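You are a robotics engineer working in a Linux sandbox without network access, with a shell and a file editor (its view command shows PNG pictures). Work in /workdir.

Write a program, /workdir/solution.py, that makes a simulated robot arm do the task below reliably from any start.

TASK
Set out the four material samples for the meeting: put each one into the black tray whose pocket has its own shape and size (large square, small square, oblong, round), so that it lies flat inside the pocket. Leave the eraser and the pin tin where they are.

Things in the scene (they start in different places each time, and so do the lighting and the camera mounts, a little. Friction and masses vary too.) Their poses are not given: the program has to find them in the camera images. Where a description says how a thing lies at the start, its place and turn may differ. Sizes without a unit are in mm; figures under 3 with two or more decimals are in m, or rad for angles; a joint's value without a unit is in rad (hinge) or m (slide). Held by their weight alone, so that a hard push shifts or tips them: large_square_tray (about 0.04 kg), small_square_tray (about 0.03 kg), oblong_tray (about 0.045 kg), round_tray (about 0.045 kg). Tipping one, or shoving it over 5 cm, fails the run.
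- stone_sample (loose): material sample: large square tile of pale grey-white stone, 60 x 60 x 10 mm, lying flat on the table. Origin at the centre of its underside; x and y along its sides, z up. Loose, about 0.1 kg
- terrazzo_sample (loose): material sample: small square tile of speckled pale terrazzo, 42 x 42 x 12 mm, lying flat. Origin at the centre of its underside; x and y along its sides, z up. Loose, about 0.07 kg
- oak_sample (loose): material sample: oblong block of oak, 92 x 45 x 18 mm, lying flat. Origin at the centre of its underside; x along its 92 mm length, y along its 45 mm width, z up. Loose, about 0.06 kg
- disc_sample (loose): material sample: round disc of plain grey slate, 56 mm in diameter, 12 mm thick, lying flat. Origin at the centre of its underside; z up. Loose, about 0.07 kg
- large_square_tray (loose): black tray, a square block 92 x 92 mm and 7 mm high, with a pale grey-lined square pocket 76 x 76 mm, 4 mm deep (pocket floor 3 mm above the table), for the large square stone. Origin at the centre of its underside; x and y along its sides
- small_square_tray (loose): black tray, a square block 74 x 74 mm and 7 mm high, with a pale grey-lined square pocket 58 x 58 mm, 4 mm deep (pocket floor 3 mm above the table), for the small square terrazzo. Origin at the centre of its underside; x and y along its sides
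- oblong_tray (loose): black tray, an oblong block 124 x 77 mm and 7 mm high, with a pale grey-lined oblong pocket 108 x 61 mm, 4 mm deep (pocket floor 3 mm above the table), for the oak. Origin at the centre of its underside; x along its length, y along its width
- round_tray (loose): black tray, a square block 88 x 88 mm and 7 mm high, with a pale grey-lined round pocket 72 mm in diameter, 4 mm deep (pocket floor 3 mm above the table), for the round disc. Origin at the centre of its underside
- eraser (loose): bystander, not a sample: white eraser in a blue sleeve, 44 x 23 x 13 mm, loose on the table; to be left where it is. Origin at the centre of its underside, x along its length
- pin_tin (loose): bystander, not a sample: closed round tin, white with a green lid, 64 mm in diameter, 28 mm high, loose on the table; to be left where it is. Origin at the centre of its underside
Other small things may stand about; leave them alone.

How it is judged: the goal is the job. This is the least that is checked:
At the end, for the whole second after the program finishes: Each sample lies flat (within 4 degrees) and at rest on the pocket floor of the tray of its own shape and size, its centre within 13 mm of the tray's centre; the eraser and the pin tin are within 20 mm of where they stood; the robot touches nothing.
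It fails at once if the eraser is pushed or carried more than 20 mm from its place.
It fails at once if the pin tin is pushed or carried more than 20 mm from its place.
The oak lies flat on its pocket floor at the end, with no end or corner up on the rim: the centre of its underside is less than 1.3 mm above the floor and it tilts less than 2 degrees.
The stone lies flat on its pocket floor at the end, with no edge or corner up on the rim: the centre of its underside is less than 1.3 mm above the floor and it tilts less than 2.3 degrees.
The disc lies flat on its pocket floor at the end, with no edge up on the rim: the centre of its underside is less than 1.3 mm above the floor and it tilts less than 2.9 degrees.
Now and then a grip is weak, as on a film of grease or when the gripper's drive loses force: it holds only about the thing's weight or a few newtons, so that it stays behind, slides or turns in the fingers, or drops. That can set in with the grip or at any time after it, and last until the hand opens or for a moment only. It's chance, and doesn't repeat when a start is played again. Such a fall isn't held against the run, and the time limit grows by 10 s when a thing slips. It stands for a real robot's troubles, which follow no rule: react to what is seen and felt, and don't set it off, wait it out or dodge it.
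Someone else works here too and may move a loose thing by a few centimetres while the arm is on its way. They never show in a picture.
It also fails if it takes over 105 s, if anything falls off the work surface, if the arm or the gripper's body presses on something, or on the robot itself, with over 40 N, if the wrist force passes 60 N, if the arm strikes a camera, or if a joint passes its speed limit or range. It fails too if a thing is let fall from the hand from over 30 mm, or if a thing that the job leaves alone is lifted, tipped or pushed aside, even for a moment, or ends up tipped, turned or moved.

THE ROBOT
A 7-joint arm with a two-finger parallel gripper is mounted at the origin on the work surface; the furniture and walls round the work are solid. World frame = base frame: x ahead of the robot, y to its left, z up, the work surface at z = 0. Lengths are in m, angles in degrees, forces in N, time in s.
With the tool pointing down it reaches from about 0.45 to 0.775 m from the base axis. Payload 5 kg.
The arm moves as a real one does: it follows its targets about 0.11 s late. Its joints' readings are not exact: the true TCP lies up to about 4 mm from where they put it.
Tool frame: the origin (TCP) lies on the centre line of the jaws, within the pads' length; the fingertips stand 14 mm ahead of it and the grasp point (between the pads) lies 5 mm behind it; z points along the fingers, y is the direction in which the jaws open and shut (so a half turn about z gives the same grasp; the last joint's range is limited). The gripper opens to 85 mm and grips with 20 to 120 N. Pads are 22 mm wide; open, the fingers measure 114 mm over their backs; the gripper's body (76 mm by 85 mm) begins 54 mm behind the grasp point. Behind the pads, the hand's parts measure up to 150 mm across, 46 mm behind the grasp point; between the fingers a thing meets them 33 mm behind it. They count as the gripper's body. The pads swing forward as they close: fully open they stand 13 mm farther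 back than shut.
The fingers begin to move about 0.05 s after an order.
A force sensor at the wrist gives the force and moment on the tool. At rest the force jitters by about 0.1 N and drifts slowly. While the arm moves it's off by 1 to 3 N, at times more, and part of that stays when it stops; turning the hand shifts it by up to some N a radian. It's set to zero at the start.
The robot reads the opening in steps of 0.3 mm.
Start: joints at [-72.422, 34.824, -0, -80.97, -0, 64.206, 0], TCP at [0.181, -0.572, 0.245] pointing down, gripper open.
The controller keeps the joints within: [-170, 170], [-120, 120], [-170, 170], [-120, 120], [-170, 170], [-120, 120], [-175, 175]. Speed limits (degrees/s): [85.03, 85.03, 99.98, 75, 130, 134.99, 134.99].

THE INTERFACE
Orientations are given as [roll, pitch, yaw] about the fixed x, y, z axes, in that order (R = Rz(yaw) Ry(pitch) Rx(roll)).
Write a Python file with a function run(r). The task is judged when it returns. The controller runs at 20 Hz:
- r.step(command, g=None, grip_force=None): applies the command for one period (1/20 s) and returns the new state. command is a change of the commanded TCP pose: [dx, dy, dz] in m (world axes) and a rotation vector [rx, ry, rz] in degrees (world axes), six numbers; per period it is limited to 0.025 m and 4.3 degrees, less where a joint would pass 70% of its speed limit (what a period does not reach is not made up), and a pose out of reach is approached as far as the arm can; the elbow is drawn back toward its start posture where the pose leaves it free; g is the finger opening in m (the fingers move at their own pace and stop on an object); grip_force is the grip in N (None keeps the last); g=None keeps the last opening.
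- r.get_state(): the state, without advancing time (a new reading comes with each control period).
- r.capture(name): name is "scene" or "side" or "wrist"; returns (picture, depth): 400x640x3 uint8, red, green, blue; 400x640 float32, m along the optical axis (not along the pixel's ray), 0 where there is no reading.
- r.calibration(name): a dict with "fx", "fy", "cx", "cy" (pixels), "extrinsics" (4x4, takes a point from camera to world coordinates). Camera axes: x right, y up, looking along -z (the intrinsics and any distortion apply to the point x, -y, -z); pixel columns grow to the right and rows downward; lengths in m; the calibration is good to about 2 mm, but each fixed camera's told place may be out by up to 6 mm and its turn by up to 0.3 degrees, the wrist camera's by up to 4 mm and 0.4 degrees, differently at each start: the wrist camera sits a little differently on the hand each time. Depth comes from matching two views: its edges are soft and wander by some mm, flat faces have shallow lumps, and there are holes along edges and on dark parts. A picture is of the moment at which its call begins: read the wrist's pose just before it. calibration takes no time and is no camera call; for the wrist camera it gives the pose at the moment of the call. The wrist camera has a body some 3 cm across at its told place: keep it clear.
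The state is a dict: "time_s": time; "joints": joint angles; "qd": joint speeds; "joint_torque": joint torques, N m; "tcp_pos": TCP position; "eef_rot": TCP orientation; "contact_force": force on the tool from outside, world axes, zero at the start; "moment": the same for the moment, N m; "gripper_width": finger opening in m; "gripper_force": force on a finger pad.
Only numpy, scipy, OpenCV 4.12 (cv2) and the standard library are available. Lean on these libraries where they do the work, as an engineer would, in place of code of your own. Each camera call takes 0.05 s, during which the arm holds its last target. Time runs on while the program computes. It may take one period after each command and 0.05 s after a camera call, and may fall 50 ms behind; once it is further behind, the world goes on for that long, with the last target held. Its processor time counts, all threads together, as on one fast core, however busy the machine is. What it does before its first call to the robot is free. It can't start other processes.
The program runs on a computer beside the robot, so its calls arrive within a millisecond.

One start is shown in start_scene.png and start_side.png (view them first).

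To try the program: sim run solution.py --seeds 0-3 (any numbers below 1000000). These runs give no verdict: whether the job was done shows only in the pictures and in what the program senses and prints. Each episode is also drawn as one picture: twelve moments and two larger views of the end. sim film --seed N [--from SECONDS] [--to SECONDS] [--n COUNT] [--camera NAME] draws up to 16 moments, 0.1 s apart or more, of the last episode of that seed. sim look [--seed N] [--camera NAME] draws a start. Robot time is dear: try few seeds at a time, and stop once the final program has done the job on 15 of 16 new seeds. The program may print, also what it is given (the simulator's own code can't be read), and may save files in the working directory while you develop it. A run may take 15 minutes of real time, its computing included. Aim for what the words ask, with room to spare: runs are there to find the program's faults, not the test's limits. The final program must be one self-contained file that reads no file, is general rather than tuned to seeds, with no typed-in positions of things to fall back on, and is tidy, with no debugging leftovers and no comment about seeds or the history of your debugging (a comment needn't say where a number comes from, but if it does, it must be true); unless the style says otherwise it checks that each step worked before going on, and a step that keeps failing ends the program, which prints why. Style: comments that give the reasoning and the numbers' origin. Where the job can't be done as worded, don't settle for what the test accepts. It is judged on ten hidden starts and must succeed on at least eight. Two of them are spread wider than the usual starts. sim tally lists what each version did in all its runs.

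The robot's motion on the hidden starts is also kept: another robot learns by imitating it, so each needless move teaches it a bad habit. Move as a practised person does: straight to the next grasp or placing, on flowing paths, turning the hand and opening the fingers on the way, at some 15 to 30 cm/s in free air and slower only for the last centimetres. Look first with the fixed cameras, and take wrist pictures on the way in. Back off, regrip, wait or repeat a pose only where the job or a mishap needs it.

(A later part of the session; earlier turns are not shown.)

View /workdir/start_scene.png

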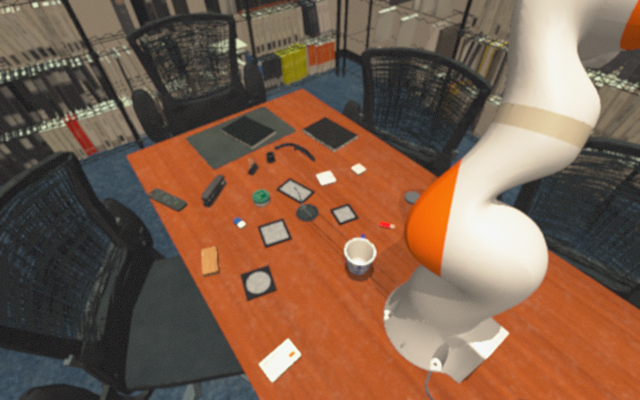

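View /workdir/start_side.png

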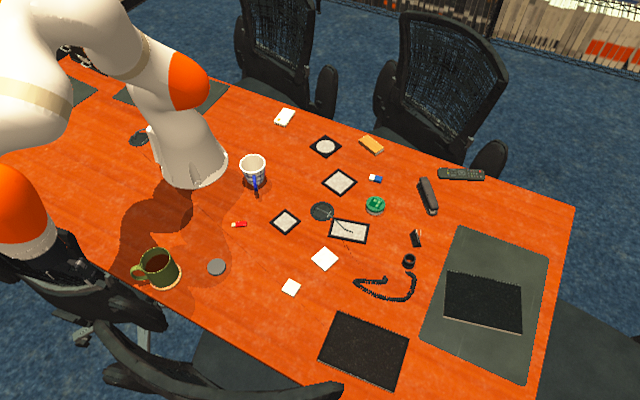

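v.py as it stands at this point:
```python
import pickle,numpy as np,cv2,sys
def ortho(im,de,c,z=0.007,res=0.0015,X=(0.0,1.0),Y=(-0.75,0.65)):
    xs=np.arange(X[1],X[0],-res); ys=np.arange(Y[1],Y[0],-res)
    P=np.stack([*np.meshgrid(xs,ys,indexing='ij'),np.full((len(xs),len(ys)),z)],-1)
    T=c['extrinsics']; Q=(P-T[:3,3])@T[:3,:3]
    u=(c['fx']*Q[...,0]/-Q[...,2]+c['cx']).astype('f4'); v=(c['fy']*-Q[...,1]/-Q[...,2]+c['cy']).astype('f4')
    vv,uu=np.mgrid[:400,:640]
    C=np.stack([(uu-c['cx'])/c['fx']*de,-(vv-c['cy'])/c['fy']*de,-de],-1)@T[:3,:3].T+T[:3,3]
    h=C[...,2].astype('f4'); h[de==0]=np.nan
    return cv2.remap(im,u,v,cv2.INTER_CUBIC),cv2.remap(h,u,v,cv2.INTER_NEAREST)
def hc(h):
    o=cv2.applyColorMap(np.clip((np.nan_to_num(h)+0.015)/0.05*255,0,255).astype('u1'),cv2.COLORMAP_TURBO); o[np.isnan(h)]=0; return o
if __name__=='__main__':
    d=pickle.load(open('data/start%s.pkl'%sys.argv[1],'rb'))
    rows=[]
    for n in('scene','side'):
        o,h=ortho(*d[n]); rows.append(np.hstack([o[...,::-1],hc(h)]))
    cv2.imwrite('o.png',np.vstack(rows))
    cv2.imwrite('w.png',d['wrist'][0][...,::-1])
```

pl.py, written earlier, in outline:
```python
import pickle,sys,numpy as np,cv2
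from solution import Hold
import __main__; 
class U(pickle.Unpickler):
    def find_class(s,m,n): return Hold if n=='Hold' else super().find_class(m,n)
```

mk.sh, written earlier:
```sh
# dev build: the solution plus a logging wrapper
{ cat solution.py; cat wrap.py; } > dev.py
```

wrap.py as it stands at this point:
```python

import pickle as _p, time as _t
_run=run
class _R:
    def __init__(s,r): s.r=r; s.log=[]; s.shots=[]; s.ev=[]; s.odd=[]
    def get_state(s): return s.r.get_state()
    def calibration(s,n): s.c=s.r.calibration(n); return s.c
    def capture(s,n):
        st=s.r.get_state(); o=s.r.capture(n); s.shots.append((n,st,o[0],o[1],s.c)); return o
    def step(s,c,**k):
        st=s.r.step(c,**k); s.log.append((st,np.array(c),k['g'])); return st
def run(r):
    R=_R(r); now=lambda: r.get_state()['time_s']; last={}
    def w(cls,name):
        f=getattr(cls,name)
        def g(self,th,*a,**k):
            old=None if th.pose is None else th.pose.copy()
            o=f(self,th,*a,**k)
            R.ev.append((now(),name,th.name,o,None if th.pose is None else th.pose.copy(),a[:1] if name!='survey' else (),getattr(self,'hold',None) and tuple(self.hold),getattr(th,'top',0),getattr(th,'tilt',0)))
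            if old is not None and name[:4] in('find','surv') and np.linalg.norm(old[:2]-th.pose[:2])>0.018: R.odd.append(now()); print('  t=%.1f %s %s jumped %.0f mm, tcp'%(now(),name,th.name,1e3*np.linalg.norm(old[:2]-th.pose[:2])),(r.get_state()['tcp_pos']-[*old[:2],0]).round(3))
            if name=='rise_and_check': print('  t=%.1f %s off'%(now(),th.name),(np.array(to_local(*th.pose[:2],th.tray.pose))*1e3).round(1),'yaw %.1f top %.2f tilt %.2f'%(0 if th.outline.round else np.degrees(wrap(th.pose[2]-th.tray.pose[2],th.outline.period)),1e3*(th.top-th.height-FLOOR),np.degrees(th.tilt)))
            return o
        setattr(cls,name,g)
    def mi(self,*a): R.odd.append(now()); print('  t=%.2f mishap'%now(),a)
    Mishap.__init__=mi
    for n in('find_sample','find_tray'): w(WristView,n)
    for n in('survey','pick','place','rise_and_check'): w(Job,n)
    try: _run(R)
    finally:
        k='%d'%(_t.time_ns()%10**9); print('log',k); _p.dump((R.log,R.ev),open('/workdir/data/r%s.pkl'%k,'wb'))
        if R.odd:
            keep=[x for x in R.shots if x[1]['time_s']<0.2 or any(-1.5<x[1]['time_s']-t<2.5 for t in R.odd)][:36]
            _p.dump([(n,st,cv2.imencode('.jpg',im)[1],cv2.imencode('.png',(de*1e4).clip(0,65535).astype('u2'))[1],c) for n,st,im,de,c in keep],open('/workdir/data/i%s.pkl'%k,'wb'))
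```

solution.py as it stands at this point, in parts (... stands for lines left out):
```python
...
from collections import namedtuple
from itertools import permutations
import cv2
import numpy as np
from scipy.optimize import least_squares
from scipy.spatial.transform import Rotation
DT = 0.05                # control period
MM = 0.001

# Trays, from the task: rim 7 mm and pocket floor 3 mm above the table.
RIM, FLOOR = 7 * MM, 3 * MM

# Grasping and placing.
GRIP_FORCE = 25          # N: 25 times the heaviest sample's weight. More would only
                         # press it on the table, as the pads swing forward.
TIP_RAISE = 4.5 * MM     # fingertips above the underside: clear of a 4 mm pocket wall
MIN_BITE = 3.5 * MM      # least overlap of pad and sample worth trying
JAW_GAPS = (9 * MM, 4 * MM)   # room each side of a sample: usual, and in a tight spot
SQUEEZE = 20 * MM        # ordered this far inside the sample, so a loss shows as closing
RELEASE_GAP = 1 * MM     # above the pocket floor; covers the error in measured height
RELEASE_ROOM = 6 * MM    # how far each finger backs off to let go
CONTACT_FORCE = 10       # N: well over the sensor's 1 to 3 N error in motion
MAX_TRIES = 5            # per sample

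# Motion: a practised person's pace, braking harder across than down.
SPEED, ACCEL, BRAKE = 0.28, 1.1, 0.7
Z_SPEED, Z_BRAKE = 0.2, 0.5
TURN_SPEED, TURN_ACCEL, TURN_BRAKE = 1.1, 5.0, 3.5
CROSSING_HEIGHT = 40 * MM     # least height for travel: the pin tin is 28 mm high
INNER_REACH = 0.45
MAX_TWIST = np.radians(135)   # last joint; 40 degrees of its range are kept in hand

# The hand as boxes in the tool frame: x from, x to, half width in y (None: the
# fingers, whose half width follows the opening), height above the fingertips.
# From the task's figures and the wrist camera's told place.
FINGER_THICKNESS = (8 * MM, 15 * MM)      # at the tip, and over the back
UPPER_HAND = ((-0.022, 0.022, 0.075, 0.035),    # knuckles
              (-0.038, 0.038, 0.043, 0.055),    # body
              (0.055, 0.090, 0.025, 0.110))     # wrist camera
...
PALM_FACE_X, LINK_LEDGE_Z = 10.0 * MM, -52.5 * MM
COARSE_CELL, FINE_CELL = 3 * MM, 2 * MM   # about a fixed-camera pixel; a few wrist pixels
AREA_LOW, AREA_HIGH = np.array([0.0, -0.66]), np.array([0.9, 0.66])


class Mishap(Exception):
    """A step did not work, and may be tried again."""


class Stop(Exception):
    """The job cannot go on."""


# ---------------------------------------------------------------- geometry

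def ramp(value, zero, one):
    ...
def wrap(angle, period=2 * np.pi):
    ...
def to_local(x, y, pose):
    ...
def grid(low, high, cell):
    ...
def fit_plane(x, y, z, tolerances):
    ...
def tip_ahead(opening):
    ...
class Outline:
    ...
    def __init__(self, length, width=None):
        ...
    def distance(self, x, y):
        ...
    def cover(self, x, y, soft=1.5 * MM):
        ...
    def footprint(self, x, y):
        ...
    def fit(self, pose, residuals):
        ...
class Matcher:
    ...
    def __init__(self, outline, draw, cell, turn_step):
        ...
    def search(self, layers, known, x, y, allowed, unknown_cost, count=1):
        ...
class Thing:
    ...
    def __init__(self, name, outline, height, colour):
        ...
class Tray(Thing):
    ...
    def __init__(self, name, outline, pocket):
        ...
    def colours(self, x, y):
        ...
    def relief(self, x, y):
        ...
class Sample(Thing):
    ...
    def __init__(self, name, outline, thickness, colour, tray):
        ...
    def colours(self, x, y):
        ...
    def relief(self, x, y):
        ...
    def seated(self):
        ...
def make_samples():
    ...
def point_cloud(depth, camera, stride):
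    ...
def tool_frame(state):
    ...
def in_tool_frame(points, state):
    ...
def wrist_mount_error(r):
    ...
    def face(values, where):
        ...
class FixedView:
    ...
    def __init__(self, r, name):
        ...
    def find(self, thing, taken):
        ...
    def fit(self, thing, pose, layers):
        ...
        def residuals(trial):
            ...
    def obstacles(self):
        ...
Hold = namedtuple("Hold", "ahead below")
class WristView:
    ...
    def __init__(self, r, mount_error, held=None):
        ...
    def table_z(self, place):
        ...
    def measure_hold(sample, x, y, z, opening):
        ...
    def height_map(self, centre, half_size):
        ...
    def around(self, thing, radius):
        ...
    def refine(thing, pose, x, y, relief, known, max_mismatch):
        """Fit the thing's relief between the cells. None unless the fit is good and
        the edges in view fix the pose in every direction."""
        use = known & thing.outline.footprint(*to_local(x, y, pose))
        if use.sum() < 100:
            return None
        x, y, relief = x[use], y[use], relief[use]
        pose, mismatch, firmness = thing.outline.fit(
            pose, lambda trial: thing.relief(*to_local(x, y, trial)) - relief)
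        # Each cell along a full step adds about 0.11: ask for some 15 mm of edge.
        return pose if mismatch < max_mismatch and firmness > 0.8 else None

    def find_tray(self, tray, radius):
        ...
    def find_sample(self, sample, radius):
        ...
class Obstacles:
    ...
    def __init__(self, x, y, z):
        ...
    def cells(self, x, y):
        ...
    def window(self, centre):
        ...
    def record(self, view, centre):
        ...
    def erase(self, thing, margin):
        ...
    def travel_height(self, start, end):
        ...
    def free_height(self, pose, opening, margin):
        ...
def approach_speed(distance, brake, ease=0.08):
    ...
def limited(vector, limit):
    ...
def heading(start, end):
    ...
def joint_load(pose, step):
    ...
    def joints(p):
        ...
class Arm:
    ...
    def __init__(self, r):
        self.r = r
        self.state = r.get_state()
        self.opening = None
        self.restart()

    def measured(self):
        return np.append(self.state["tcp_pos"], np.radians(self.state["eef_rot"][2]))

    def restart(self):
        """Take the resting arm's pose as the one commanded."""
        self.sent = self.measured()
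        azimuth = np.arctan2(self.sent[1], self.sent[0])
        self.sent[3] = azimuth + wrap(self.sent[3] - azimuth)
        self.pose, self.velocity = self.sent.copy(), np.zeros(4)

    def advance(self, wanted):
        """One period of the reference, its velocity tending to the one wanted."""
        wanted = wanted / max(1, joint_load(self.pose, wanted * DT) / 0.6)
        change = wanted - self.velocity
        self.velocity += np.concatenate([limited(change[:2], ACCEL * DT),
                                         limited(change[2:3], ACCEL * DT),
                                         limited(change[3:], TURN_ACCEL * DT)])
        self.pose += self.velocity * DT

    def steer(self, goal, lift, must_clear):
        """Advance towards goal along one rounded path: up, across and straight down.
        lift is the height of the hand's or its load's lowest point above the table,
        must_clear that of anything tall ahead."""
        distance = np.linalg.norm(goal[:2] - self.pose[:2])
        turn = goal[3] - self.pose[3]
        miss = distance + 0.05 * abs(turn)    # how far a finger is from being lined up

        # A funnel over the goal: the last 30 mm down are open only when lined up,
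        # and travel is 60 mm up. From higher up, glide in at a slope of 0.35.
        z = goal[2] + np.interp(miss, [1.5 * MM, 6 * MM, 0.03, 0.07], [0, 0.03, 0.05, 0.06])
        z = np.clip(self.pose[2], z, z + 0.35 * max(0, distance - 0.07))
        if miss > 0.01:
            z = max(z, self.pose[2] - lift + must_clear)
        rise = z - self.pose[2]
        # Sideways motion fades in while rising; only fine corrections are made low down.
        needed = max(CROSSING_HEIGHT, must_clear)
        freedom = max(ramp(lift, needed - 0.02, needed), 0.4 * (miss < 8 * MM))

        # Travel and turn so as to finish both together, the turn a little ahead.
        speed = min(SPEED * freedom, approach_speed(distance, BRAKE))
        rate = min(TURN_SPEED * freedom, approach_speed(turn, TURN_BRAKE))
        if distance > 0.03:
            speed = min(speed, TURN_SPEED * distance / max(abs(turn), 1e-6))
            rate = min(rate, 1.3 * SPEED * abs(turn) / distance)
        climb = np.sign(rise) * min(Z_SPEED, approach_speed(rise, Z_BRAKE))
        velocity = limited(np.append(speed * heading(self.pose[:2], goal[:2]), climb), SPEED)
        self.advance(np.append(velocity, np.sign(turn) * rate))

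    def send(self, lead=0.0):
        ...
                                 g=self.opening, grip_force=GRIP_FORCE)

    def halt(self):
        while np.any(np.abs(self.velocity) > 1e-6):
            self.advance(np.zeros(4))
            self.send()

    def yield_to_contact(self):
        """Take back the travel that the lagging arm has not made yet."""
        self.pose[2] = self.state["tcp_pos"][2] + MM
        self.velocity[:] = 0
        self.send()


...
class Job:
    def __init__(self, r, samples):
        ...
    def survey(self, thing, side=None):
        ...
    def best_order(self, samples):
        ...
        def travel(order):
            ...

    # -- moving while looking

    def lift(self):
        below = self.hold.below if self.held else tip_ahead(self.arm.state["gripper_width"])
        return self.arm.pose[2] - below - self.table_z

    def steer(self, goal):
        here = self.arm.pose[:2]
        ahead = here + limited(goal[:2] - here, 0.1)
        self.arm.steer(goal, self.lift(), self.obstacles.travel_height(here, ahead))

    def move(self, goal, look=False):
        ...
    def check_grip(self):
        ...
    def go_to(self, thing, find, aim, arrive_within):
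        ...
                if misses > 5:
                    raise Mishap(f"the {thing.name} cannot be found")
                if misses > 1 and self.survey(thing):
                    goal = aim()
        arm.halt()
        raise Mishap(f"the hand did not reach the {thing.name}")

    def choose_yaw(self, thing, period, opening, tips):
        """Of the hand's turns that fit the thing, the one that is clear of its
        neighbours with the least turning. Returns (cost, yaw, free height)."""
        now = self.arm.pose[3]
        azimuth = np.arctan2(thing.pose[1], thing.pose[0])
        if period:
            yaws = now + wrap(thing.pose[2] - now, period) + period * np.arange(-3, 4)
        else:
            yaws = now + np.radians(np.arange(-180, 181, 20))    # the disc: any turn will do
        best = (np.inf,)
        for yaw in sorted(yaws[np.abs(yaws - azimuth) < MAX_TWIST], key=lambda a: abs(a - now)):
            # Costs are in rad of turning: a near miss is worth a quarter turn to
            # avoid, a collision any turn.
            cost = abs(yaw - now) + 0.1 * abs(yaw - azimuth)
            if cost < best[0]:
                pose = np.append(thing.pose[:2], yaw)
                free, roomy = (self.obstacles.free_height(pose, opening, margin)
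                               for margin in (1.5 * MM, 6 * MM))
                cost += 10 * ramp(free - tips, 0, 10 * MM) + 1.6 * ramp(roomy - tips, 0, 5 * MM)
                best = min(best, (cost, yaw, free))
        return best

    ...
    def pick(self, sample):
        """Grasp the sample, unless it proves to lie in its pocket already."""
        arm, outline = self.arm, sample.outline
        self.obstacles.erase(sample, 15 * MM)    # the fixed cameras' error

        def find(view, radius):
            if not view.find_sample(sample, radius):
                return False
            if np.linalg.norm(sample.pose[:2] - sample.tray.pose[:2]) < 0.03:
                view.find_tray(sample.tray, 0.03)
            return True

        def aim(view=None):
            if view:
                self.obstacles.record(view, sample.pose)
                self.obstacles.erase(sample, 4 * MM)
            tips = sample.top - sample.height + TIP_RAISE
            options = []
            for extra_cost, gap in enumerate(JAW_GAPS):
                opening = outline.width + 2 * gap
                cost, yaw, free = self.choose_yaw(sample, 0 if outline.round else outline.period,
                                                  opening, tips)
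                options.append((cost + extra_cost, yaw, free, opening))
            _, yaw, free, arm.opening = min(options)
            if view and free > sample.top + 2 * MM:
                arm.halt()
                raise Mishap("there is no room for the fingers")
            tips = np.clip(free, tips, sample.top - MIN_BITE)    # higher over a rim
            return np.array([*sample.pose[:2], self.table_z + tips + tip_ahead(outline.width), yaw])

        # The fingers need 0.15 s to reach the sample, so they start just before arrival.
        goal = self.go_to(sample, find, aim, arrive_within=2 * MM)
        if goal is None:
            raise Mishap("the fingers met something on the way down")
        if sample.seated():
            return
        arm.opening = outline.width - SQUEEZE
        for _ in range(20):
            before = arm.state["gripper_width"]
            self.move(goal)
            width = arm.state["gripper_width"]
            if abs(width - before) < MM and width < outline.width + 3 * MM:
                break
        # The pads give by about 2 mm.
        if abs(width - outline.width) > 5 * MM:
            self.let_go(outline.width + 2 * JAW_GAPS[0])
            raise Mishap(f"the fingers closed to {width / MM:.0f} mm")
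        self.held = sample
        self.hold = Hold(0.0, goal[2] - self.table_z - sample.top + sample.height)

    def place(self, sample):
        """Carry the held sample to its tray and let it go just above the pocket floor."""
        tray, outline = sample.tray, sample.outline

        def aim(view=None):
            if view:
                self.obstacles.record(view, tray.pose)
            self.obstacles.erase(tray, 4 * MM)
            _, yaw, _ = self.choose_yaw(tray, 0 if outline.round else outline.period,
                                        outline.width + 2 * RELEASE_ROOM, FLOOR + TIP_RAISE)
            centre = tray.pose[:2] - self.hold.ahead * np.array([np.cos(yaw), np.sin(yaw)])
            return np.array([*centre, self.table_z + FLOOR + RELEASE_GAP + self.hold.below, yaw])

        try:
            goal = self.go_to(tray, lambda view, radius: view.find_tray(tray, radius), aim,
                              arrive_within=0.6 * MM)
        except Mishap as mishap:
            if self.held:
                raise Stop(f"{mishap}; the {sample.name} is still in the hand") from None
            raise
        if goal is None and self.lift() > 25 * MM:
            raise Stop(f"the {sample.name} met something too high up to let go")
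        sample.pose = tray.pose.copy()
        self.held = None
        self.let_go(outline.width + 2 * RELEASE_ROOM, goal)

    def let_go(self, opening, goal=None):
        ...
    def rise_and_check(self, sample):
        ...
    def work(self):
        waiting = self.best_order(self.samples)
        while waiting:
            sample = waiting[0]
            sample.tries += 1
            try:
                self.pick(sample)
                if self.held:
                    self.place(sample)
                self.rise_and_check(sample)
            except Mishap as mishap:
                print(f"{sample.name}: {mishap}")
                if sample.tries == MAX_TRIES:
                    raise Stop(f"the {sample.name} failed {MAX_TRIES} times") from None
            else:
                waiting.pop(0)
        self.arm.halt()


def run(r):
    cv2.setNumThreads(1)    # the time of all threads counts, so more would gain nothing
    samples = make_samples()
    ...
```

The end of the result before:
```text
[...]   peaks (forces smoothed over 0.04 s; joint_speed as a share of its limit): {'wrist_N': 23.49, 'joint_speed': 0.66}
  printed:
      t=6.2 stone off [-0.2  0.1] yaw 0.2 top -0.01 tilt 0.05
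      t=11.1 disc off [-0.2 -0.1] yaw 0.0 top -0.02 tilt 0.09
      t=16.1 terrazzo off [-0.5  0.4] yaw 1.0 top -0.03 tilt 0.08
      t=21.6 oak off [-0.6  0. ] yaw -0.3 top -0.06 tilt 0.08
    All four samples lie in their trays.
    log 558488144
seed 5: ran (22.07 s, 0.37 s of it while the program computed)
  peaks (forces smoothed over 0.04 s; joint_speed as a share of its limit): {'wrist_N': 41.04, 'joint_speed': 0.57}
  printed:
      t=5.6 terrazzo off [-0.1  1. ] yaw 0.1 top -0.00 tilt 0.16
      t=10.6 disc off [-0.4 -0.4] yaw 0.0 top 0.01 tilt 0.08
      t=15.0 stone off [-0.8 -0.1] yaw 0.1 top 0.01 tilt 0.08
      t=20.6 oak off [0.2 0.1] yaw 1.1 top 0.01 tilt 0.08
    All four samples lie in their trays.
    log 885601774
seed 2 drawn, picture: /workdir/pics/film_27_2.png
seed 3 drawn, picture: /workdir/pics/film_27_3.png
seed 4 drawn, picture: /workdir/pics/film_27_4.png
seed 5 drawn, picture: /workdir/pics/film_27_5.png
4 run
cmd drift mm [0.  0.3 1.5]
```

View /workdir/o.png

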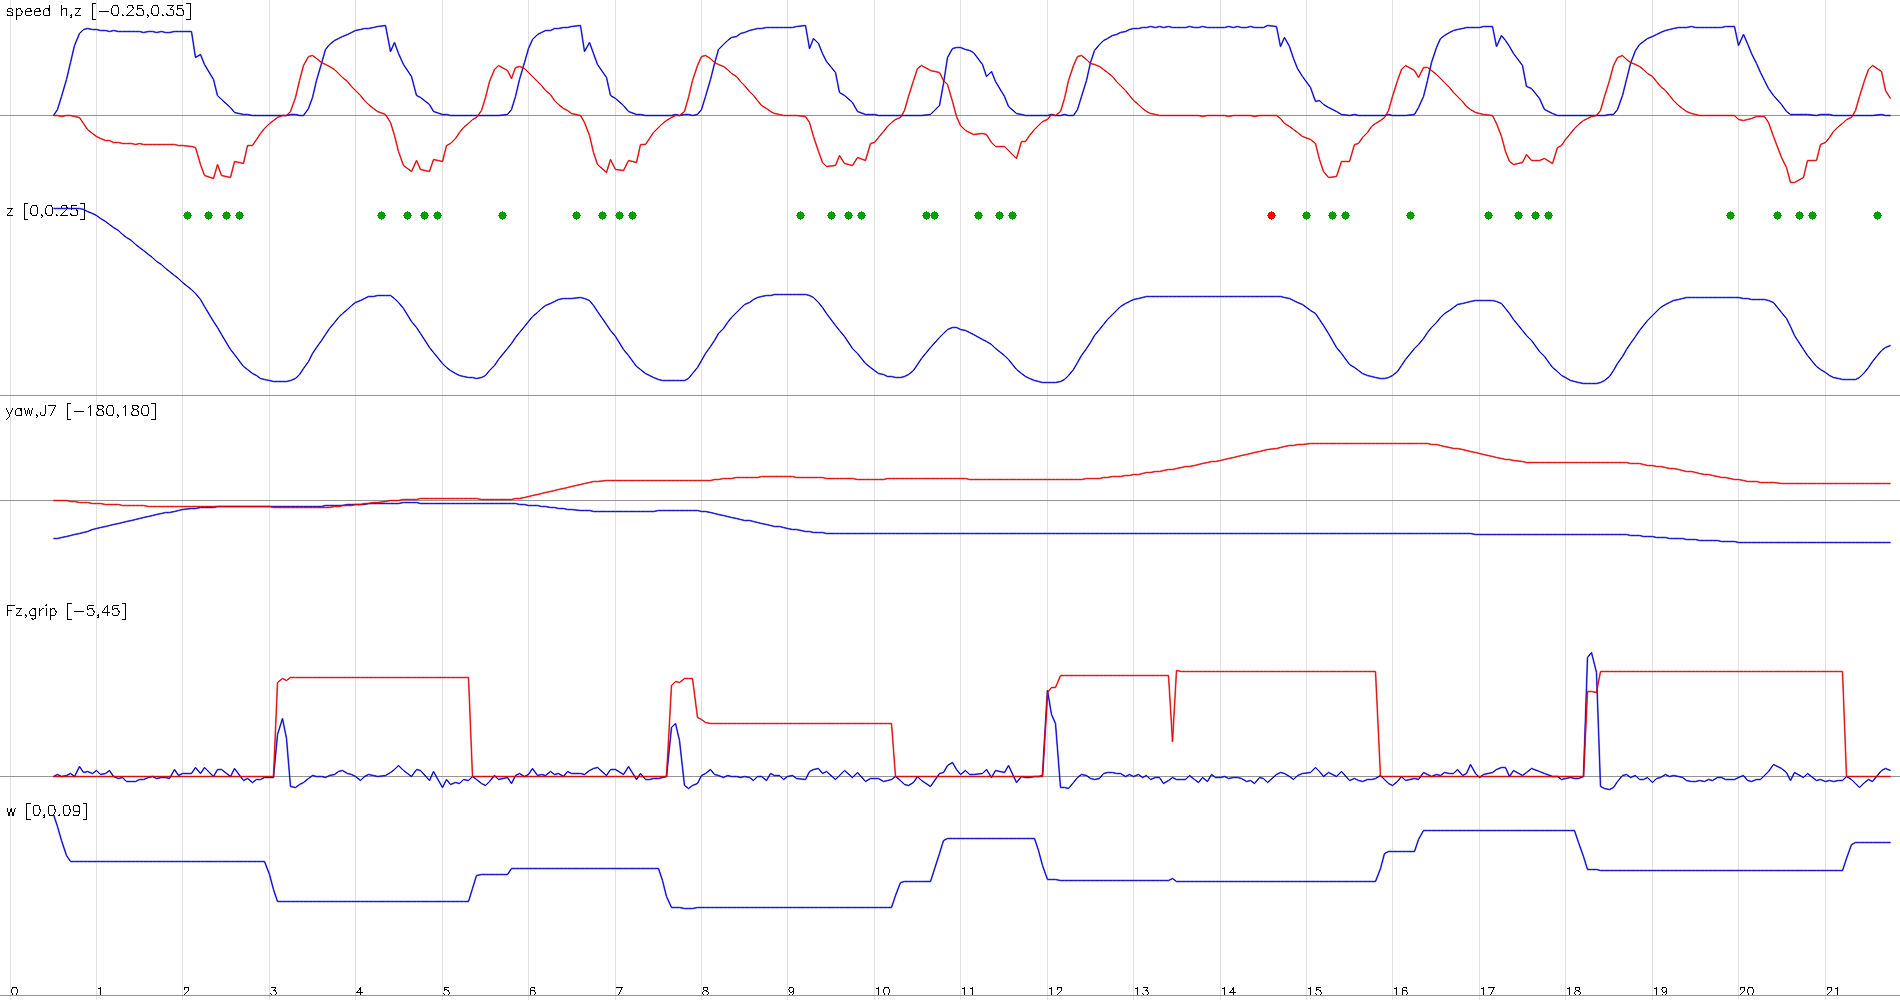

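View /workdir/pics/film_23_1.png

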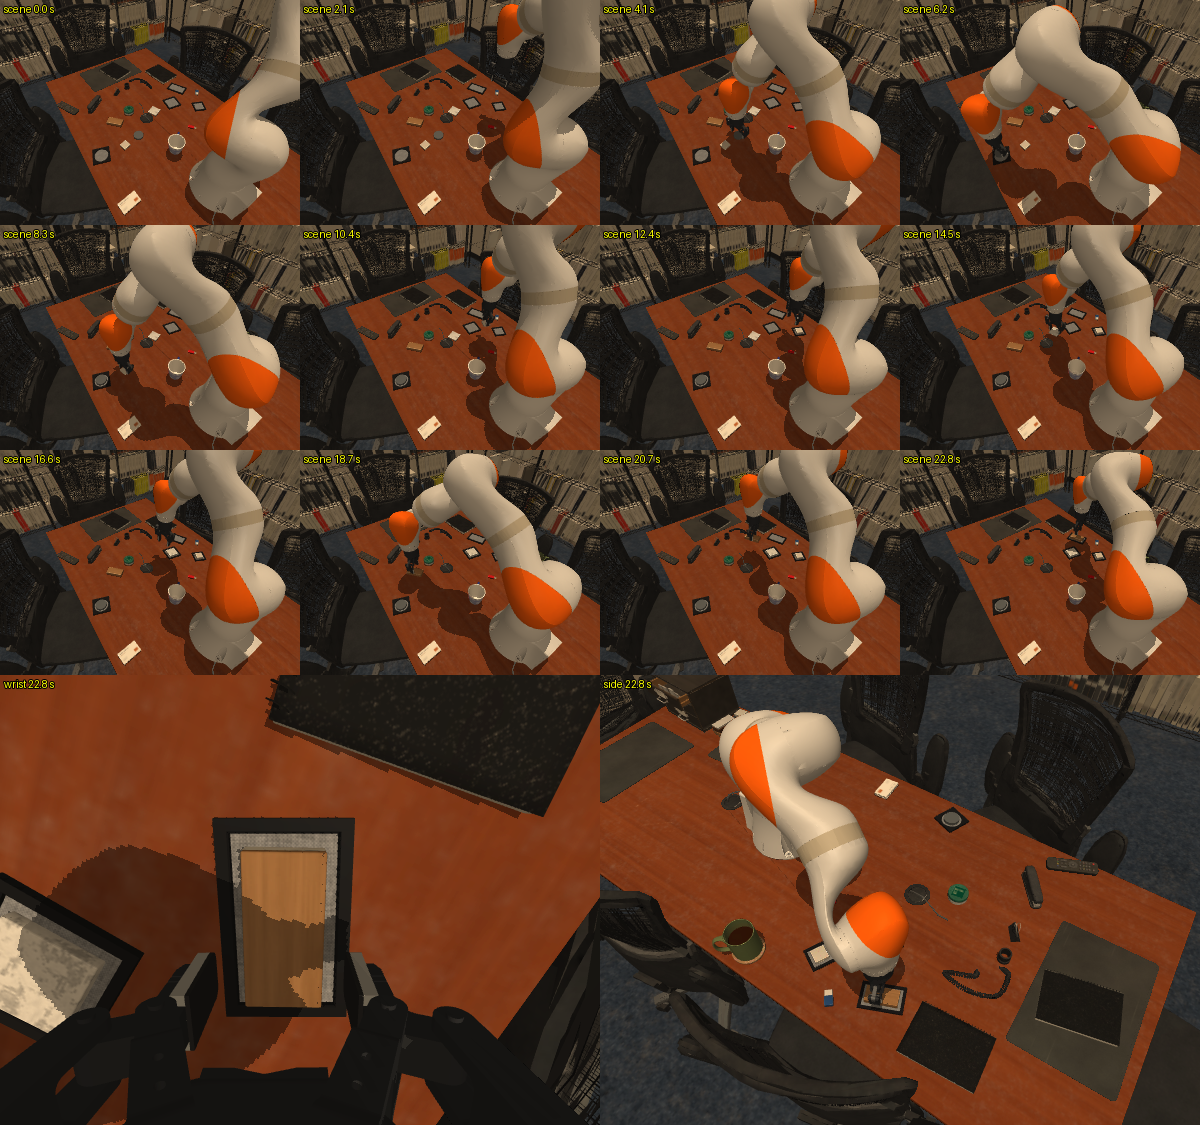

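```bash
cd /workdir; cat > rp.py <<'E'
import pickle,sys,numpy as np,cv2, solution as S
from v import hc
from pl import load
class R:
    def __init__(s,x): s.x=x
    def calibration(s,n): return s.x[4]
    def capture(s,n): return cv2.imdecode(s.x[2],1),(cv2.imdecode(s.x[3],-1)/1e4).astype('f4')
    def get_state(s): return s.x[1]
def shots(k): return pickle.load(open('data/i%s.pkl'%k,'rb'))
def H(de,c):
    P,v=S.point_cloud(de,c,1); h=P[...,2].copy(); h[~v]=np.nan; return h
if __name__=='__main__':
    k=sys.argv[1]; a,b=map(float,sys.argv[2:4]); t=[]
    for e in load(k)[1]:
        if a<=e[0]<=b: print('%.2f'%e[0],*e[1:4],e[4].round(4),e[5],e[6] and np.round(e[6],4),np.round(e[7:],4))
    for x in shots(k):
        if x[0]=='wrist' and a<=x[1]['time_s']<=b:
            im,de=R(x).capture(0); o=np.hstack([im[...,::-1],hc(H(de,x[4]))]); cv2.putText(o,'%.2f %s'%(x[1]['time_s'],x[1]['tcp_pos'].round(3)),(5,25),0,.8,(255,255,255),2); t.append(cv2.resize(o,None,fx=.75,fy=.75))
    t=t[:10]; t+=[t[0]*0]*(len(t)%2)
    cv2.imwrite('o.png',np.vstack([np.hstack(t[i:i+2]) for i in range(0,len(t),2)]))
E
python3 rp.py 569707787 0 9
```

View /workdir/o.png

```text
0.10 survey large square tray True [ 0.5634 -0.0654  0.2148] () None [0 0]
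0.17 survey small square tray True [0.6543 0.1776 1.0781] () None [0 0]
0.24 survey oblong tray True [ 0.4698 -0.2788  0.1297] () None [0 0]
0.24 survey round tray True [0.4997 0.3641 1.3365] () None [0 0]
0.36 survey oak True [ 0.5905 -0.3989  2.4479] () None [0.018 0.   ]
0.41 survey stone True [ 0.7157 -0.0635  1.2026] () None [0.01 0.  ]
0.41 survey disc True [0.2969 0.3095 0.    ] () None [0.012 0.   ]
0.47 survey terrazzo True [0.5582 0.0953 0.1182] () None [0.012 0.   ]
2.07 find_sample oak True [ 0.5843 -0.3965  2.4529] (0.06,) None [0.0181 0.0036]
2.32 find_sample oak True [ 0.5839 -0.3975  2.4554] (0.06,) None [0.0181 0.0018]
2.52 find_sample oak True [ 0.5839 -0.3978  2.4574] (0.06,) None [0.018  0.0005]
2.67 find_sample oak True [ 0.5837 -0.3978  2.4612] (0.06,) None [0.0181 0.0008]
3.17 pick oak None [ 0.5837 -0.3978  2.4612] () [0.     0.0162] [0.0181 0.0008]
3.27 find_tray oblong tray False [ 0.4698 -0.2788  0.1297] (0.06,) [0.0012 0.0166] [0 0]
3.87 find_tray oblong tray False [ 0.4698 -0.2788  0.1297] (0.06,) [0.0012 0.0166] [0 0]
4.42 find_tray oblong tray False [ 0.4698 -0.2788  0.1297] (0.06,) [0.0012 0.0166] [0 0]
4.50 find_tray oblong tray False [ 0.4698 -0.2788  0.1297] (0.14,) [0.0012 0.0166] [0 0]
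5.00 find_tray oblong tray False [ 0.4698 -0.2788  0.1297] (0.06,) [0.0013 0.0165] [0 0]
5.08 find_tray oblong tray False [ 0.4698 -0.2788  0.1297] (0.14,) [0.0013 0.0165] [0 0]
5.28 survey oblong tray True [ 0.4685 -0.2754  0.1306] () [0.0013 0.0165] [0 0]
5.58 find_tray oblong tray False [ 0.4685 -0.2754  0.1306] (0.06,) [0.0012 0.0166] [0 0]
5.66 find_tray oblong tray False [ 0.4685 -0.2754  0.1306] (0.14,) [0.0012 0.0166] [0 0]
5.76 survey oblong tray True [ 0.4693 -0.2786  0.1235] () [0.0012 0.0166] [0 0]
6.16 find_tray oblong tray False [ 0.4693 -0.2786  0.1235] (0.06,) [0.0013 0.0165] [0 0]
6.23 find_tray oblong tray False [ 0.4693 -0.2786  0.1235] (0.14,) [0.0013 0.0165] [0 0]
6.33 survey oblong tray True [ 0.4693 -0.2789  0.1239] () [0.0013 0.0165] [0 0]
6.73 find_tray oblong tray False [ 0.4693 -0.2789  0.1239] (0.06,) [0.0012 0.0166] [0 0]
6.82 find_tray oblong tray False [ 0.4693 -0.2789  0.1239] (0.14,) [0.0012 0.0166] [0 0]
6.92 survey oblong tray True [ 0.4693 -0.2789  0.1254] () [0.0012 0.0166] [0 0]
7.33 find_tray oblong tray False [ 0.4693 -0.2789  0.1254] (0.06,) [0.0012 0.0165] [0 0]
7.41 find_tray oblong tray False [ 0.4693 -0.2789  0.1254] (0.14,) [0.0012 0.0165] [0 0]
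```

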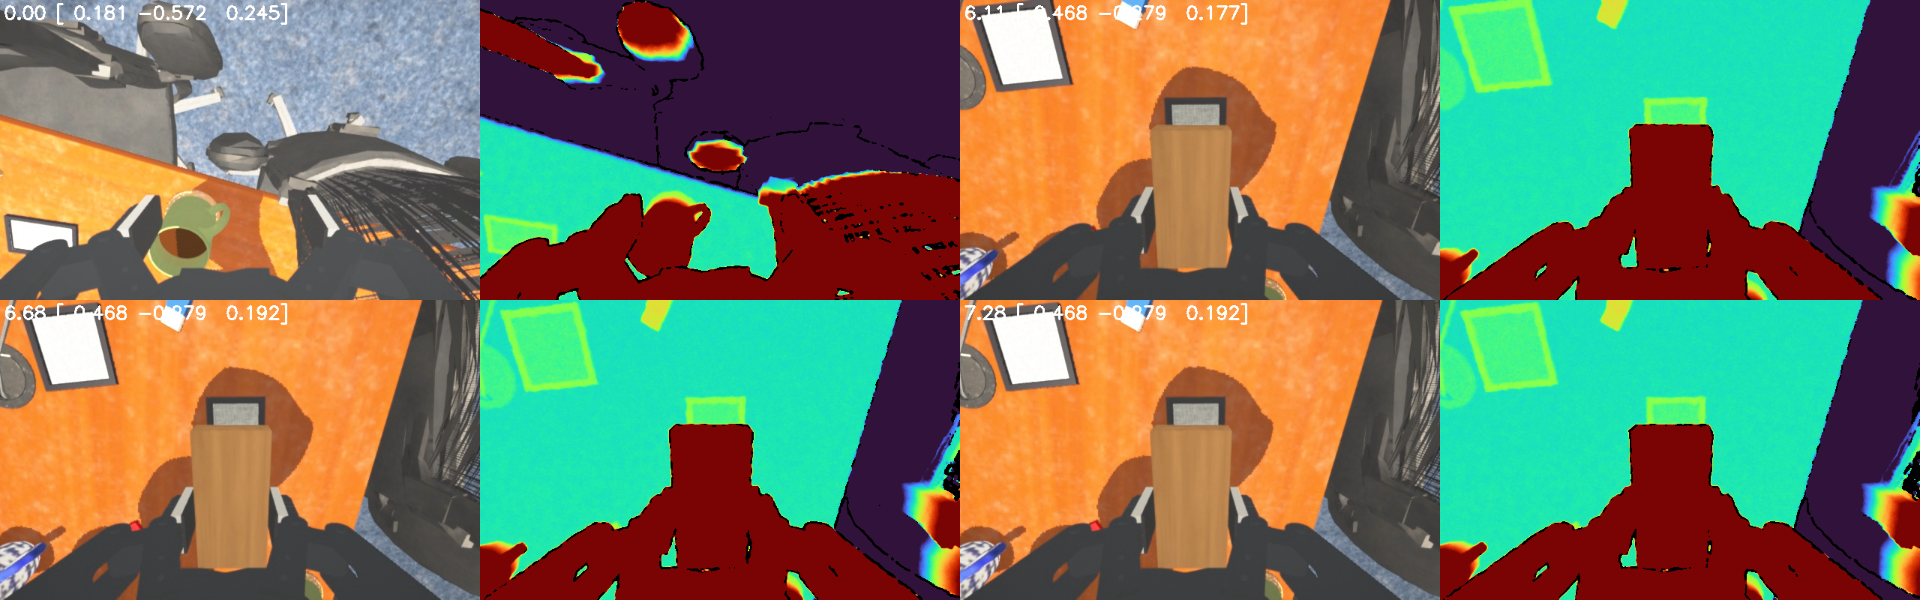

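```bash
cd /workdir; cat > t3.py <<'E'
from rp import *
sh=shots('569707787'); me=S.wrist_mount_error(R(sh[0])); sm=S.make_samples(); o=sm[2]
f=S.Outline.fit
def g(s,p,res):
    r=f(s,p,res); print('  ',p.round(4),r[0].round(4),'mis %.3f firm %.2f n %d'%(r[1],r[2],len(res(p)))); return r
S.Outline.fit=g
for x in sh[1:]:
    if x[0]=='wrist':
        o.tray.pose=np.array([0.4693,-0.2789,0.1239]); v=S.WristView(R(x),me,o); print(v.find_tray(o.tray,0.06))
x,y,h,seen,_=v.around(o.tray,0.06); h[~seen]=np.nan; cv2.imwrite('o.png',cv2.resize(hc(h)[::-1,::-1],None,fx=5,fy=5,interpolation=0))
E
python3 t3.py
```

View /workdir/o.png

```text
   [ 0.461  -0.281   0.1745] [ 0.4613 -0.2789  0.1447] mis 0.010 firm 0.42 n 841
False
   [ 0.461  -0.281   0.1745] [ 0.4613 -0.2792  0.1423] mis 0.010 firm 0.44 n 885
False
   [ 0.461  -0.281   0.1745] [ 0.4614 -0.2792  0.14  ] mis 0.009 firm 0.45 n 873
False
```

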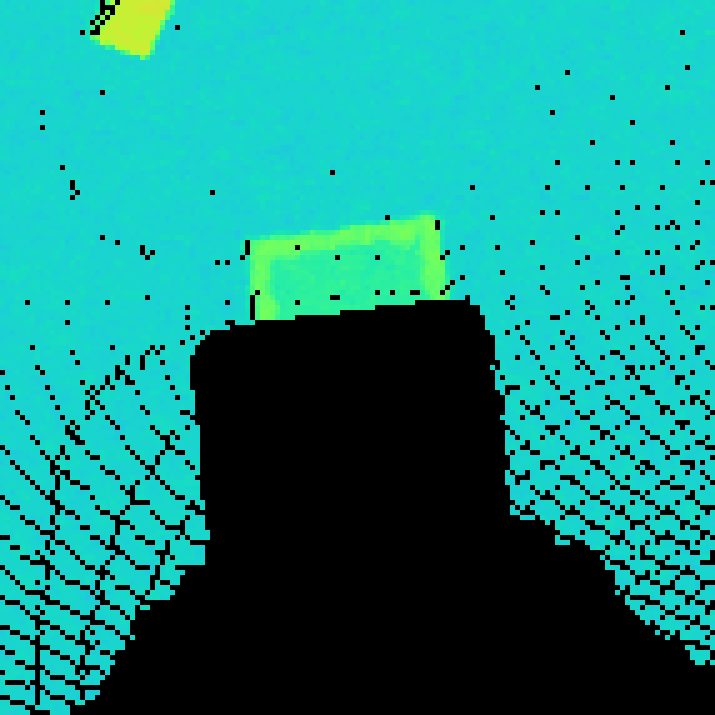

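```bash
cd /workdir; cat > e1.py <<'E'
exec(open('ed.py').read())
rep('''GRIP_FORCE = 25          # N: 25 times the heaviest sample's weight. More would only
                         # press it on the table, as the pads swing forward.''','''GRIP_FORCE = 20          # N: 20 times the heaviest sample's weight. More would only
                         # press it on the table, as the pads swing forward.''')
rep('''        # Each cell along a full step adds about 0.11: ask for some 15 mm of edge.
        return pose if mismatch < max_mismatch and firmness > 0.8 else None
''','''        # One straight edge gives a firmness near 0, a tray's end with both corners
        # about 0.4. Less will do to confirm a place than to believe in a new one.
        moved = np.linalg.norm(pose[:2] - thing.pose[:2]) > 15 * MM
        return pose if mismatch < max_mismatch and firmness > (0.25 if moved else 0.08) else None
''')
rep('''class Stop(Exception):''','''class AlreadySeated(Exception):
    """A sample that slipped turns out to lie properly in its pocket."""


class Stop(Exception):''')
rep('''    def steer(self, goal, lift, must_clear):
        """Advance towards goal along one rounded path: up, across and straight down.
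        lift is''','''    def steer(self, goal, hover, lift, must_clear):
        """Advance to hover above goal along one rounded path: up, across and straight
        down. lift is''')
rep('''lift is the height of the hand's or its load's lowest point above the table,
        must_clear that''','''lift is the height of the hand's or its load's lowest point above the
        table, must_clear that''')
rep('''        z = goal[2] + np.interp(miss, [1.5 * MM, 6 * MM, 0.03, 0.07], [0, 0.03, 0.05, 0.06])
''','''        funnel = np.interp(miss, [1.5 * MM, 6 * MM, 0.03, 0.07], [0, 0.03, 0.05, 0.06])
        z = goal[2] + max(hover, funnel)
''')
rep('''    def yield_to_contact(self):
        """Take back the travel that the lagging arm has not made yet."""''','''    def stop_descent(self):
        """Stop at once, taking back the travel that the lagging arm has not made yet."""''')
between('    def steer(self, goal):','    def choose_yaw','''    def steer(self, goal, hover):
        here = self.arm.pose[:2]
        ahead = here + limited(goal[:2] - here, 0.1)
        self.arm.steer(goal, hover, self.lift(), self.obstacles.travel_height(here, ahead))

    def move(self, goal, hover=0.0, look=False):
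        """One period towards goal, and a wrist picture if asked for. The target stands
        still for the picture's period, so half of that step is sent beforehand."""
        self.steer(goal, hover)
        self.arm.send(lead=0.5 if look else 0.0)
        self.check_grip()
        if not look:
            return None
        view = WristView(self.r, self.mount_error, self.held)
        self.steer(goal, hover)
        self.hold = view.hold or self.hold
        return view

    def check_grip(self):
        """The fingers close in when the sample is gone. Low down, react at the first
        sign, or they would land on top of it. High up, be sure before opening them."""
        arm, sample = self.arm, self.held
        if sample is None:
            return
        low = self.lift() < 20 * MM
        if arm.state["gripper_width"] > sample.outline.width - (5 if low else 12) * MM:
            return
        # It lies about where the hand is: it left a moment ago, and flew on since.
        sample.pose, sample.top = arm.measured()[[0, 1, 3]], sample.height
        self.held = None
        arm.opening = sample.outline.width + 2 * JAW_GAPS[0]
        if low and arm.velocity[2] < 0:
            arm.stop_descent()
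        arm.halt()
        raise Mishap("it slipped from the fingers")

    @staticmethod
    def lookout(goal, misses):
        """Where to look from after so many pictures in vain: further back, so that what
        the hand hides comes out in front of it, but within reach."""
        back = 0.04 * min(misses, 3) * np.array([np.cos(goal[3]), np.sin(goal[3])])
        place = goal[:2] - back
        if misses:
            place *= np.clip(np.linalg.norm(place), INNER_REACH, OUTER_REACH) / np.linalg.norm(place)
        return np.array([*place, goal[2], goal[3]])

    def go_to(self, thing, find, aim, arrive_within):
        """Bring the hand down on a thing. find(view, radius) looks for it in a wrist
        picture; aim(view) gives the hand's goal from what is known. Returns that goal,
        or None if the hand met something before it arrived."""
        arm = self.arm
        goal, in_sight, misses = aim(), False, 0
        last_look, last_way = -np.inf, np.inf
        deadline = arm.state["time_s"] + 15
        calm_force = arm.state["contact_force"][2]
        while arm.state["time_s"] < deadline:
            # Never go down on a thing unseen, or before the fingers have opened.
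            if in_sight:
                target = goal
                ready = self.held or arm.state["gripper_width"] > arm.opening - 3 * MM
                hover = 0.0 if ready else 0.03
            else:
                target, hover = self.lookout(goal, misses), 0.05 + 0.03 * min(misses, 4)
            across = np.linalg.norm(target[:2] - arm.pose[:2])
            way = across + abs(arm.pose[2] - target[2])
            if way < 8 * MM and np.linalg.norm((arm.measured() - arm.pose)[:2]) > 5 * MM:
                arm.restart()    # the controller cut a step short: steer on from the true pose
                continue
            if in_sight and way < arrive_within and abs(goal[3] - arm.pose[3]) < 0.02:
                return goal

            # Pictures begin 20 cm out, as the thing comes into view, and follow each
            # time the way has about halved: four on an ordinary approach.
            due = way < 0.55 * last_way or arm.state["time_s"] > last_look + 0.5
            overhead = across < 0.02
            in_range = overhead or (way < 0.2 and self.lift() > CROSSING_HEIGHT)
            view = self.move(target, hover, due and in_range and (way > 18 * MM or not in_sight))

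            force = arm.state["contact_force"][2]
            if force - calm_force > CONTACT_FORCE and arm.velocity[2] < 0:
                arm.stop_descent()
                return None
            calm_force += 0.2 * (force - calm_force)    # follows the sensor's drift
            if view is None:
                continue
            last_look, last_way = arm.state["time_s"], way
            # 60 mm covers a nudge of a few centimetres; search wider once it is missing.
            in_sight = find(view, 0.06) or (overhead and find(view, 0.16))
            if in_sight:
                self.table_z, misses = view.table_z(thing.pose), 0
                goal = aim(view)
            elif overhead:
                misses, last_way = misses + 1, 0.0
                if misses > 5:
                    raise Mishap(f"the {thing.name} cannot be found")
                before = thing.pose
                if misses > 1 and self.survey(thing):
                    goal = aim()
                    if np.linalg.norm(thing.pose[:2] - before[:2]) > 0.05:
                        misses = 0
        arm.halt()
        raise Mishap(f"the hand did not reach the {thing.name}")

''')
rep('INNER_REACH = 0.45','INNER_REACH, OUTER_REACH = 0.45, 0.775    # from the task')
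rep('''        """Take the resting arm's pose as the one commanded."""
''','''        """Let the arm come to rest, and take its pose as the one commanded."""
''')
rep('''        self.opening = None
        self.restart()
''','''        self.opening = None
        self.adopt_pose()
''')
rep('''    def restart(self):
        """Let the arm come to rest, and take its pose as the one commanded."""
''','''    def adopt_pose(self):
        """Take the resting arm's pose as the one commanded."""
''')
rep('''    def stop_descent(self):''','''    def restart(self):
        self.halt()
        for _ in range(5):    # twice the arm's lag
            self.send()
        self.adopt_pose()

    def stop_descent(self):''')
rep('''        """Grasp the sample, unless it proves to lie in its pocket already."""''','''        """Grasp the sample by its sides, wherever it lies."""''')
rep('''                view.find_tray(sample.tray, 0.03)
            return True''','''                if view.find_tray(sample.tray, 0.03) and sample.seated():
                    raise AlreadySeated
            return True''')
between('        # The fingers need 0.15','        # The pads give by','''        goal = self.go_to(sample, find, aim, arrive_within=3 * MM)
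        if goal is None:
            raise Mishap("the fingers met something on the way down")
        # Close up to the sample while the hand settles, then squeeze over 0.2 s. The
        # pads swing forward by about a fifth of their travel: the hand rises as much.
        arm.opening = outline.width + 2 * MM
        for _ in range(20):
            self.move(goal)
            if arm.state["gripper_width"] < outline.width + 8 * MM:
                break
        for _ in range(4):
            arm.opening -= 1.5 * MM
            goal[2] += 0.25 * MM
            self.move(goal)
        arm.opening = outline.width - SQUEEZE
        for _ in range(10):
            before = arm.state["gripper_width"]
            self.move(goal)
            width = arm.state["gripper_width"]
            if abs(width - before) < MM:
                break
''')
rep("self.hold = Hold(0.0, goal[2]","self.hold = Hold(0.0, arm.pose[2]")
rep('''                if self.held:
                    self.place(sample)
                self.rise_and_check(sample)
''','''                self.place(sample)
                self.rise_and_check(sample)
            except AlreadySeated:
                waiting.pop(0)
''')
rep('''                waiting.pop(0)
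        self.arm.halt()
''','''                waiting.pop(0)
        # End well clear of the last sample.
        above = self.arm.pose + [0, 0, max(0, 0.07 - self.lift()), 0]
        while self.lift() < 0.06:
            self.move(above)
        self.arm.halt()
''')
open('solution.py','w').write(s)
E
python3 e1.py; sh mk.sh; sim run dev.py --seeds 3,6,7,15 | tee out.txt; python3 pl.py $(grep -m1 ' log ' out.txt | awk '{print $2}')
```

View /workdir/o.png

```text
seed 3: ran (19.53 s, 0.33 s of it while the program computed)
  peaks (forces smoothed over 0.04 s; joint_speed as a share of its limit): {'wrist_N': 15.42, 'joint_speed': 0.66}; upsets: ['stone_sample was moved 25 mm at 5.7 s']
  printed:
      t=5.4 oak off [-0.6  0.5] yaw -0.4 top 0.03 tilt 0.11
      t=6.3 find_sample stone jumped 29 mm, tcp [-0.104 -0.088  0.074]
      t=9.8 stone off [-0.5  0.6] yaw -0.0 top 0.02 tilt 0.06
      t=13.4 terrazzo off [0.3 0.6] yaw -1.8 top -0.00 tilt 0.16
      t=18.1 disc off [-0.4  0.2] yaw 0.0 top 0.03 tilt 0.13
    All four samples lie in their trays.
    log 183134687
seed 6: ran (21.03 s, 0.38 s of it while the program computed)
  peaks (forces smoothed over 0.04 s; joint_speed as a share of its limit): {'wrist_N': 9.82, 'joint_speed': 0.66}
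  printed:
      t=6.2 disc off [-0.3 -0.3] yaw 0.0 top 0.02 tilt 0.07
      t=10.4 terrazzo off [0.3 0.2] yaw 1.5 top -0.00 tilt 0.24
      t=15.4 oak off [-0.3  0.1] yaw 0.2 top 0.07 tilt 0.13
      t=19.6 stone off [-0.2  0. ] yaw 0.3 top 0.01 tilt 0.11
    All four samples lie in their trays.
    log 264862634
seed 7: ran (21.27 s, 0.38 s of it while the program computed)
  peaks (forces smoothed over 0.04 s; joint_speed as a share of its limit): {'wrist_N': 9.18, 'joint_speed': 0.65}
  printed:
      t=6.0 terrazzo off [-0.2  0.2] yaw -0.3 top 0.01 tilt 0.11
      t=10.4 disc off [-0.2  0.6] yaw 0.0 top 0.04 tilt 0.12
      t=11.1 find_sample oak jumped 19 mm, tcp [ 0.003 -0.037  0.075]
      t=15.5 oak off [-1.1  0.4] yaw 0.2 top 0.08 tilt 0.05
      t=19.8 stone off [-0.4 -0. ] yaw -0.4 top 0.04 tilt 0.01
    All four samples lie in their trays.
    log 862983038
seed 15: ran (20.98 s, 0.38 s of it while the program computed)
  peaks (forces smoothed over 0.04 s; joint_speed as a share of its limit): {'wrist_N': 12.34, 'joint_speed': 0.66}
  printed:
      t=7.3 terrazzo off [-0.   0.4] yaw -0.0 top 0.01 tilt 0.12
      t=11.6 stone off [-0.1  0. ] yaw 0.1 top -0.02 tilt 0.01
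      t=15.8 oak off [-0.1  0.3] yaw 0.2 top -0.01 tilt 0.02
      t=19.5 disc off [-0.1  0.4] yaw 0.0 top -0.04 tilt 0.07
    All four samples lie in their trays.
    log 883531121
seed 3 drawn, picture: /workdir/pics/film_31_3.png
seed 6 drawn, picture: /workdir/pics/film_31_6.png
seed 7 drawn, picture: /workdir/pics/film_31_7.png
seed 15 drawn, picture: /workdir/pics/film_31_15.png
4 run
cmd drift mm [ 0.  -0.1  2.5]
```

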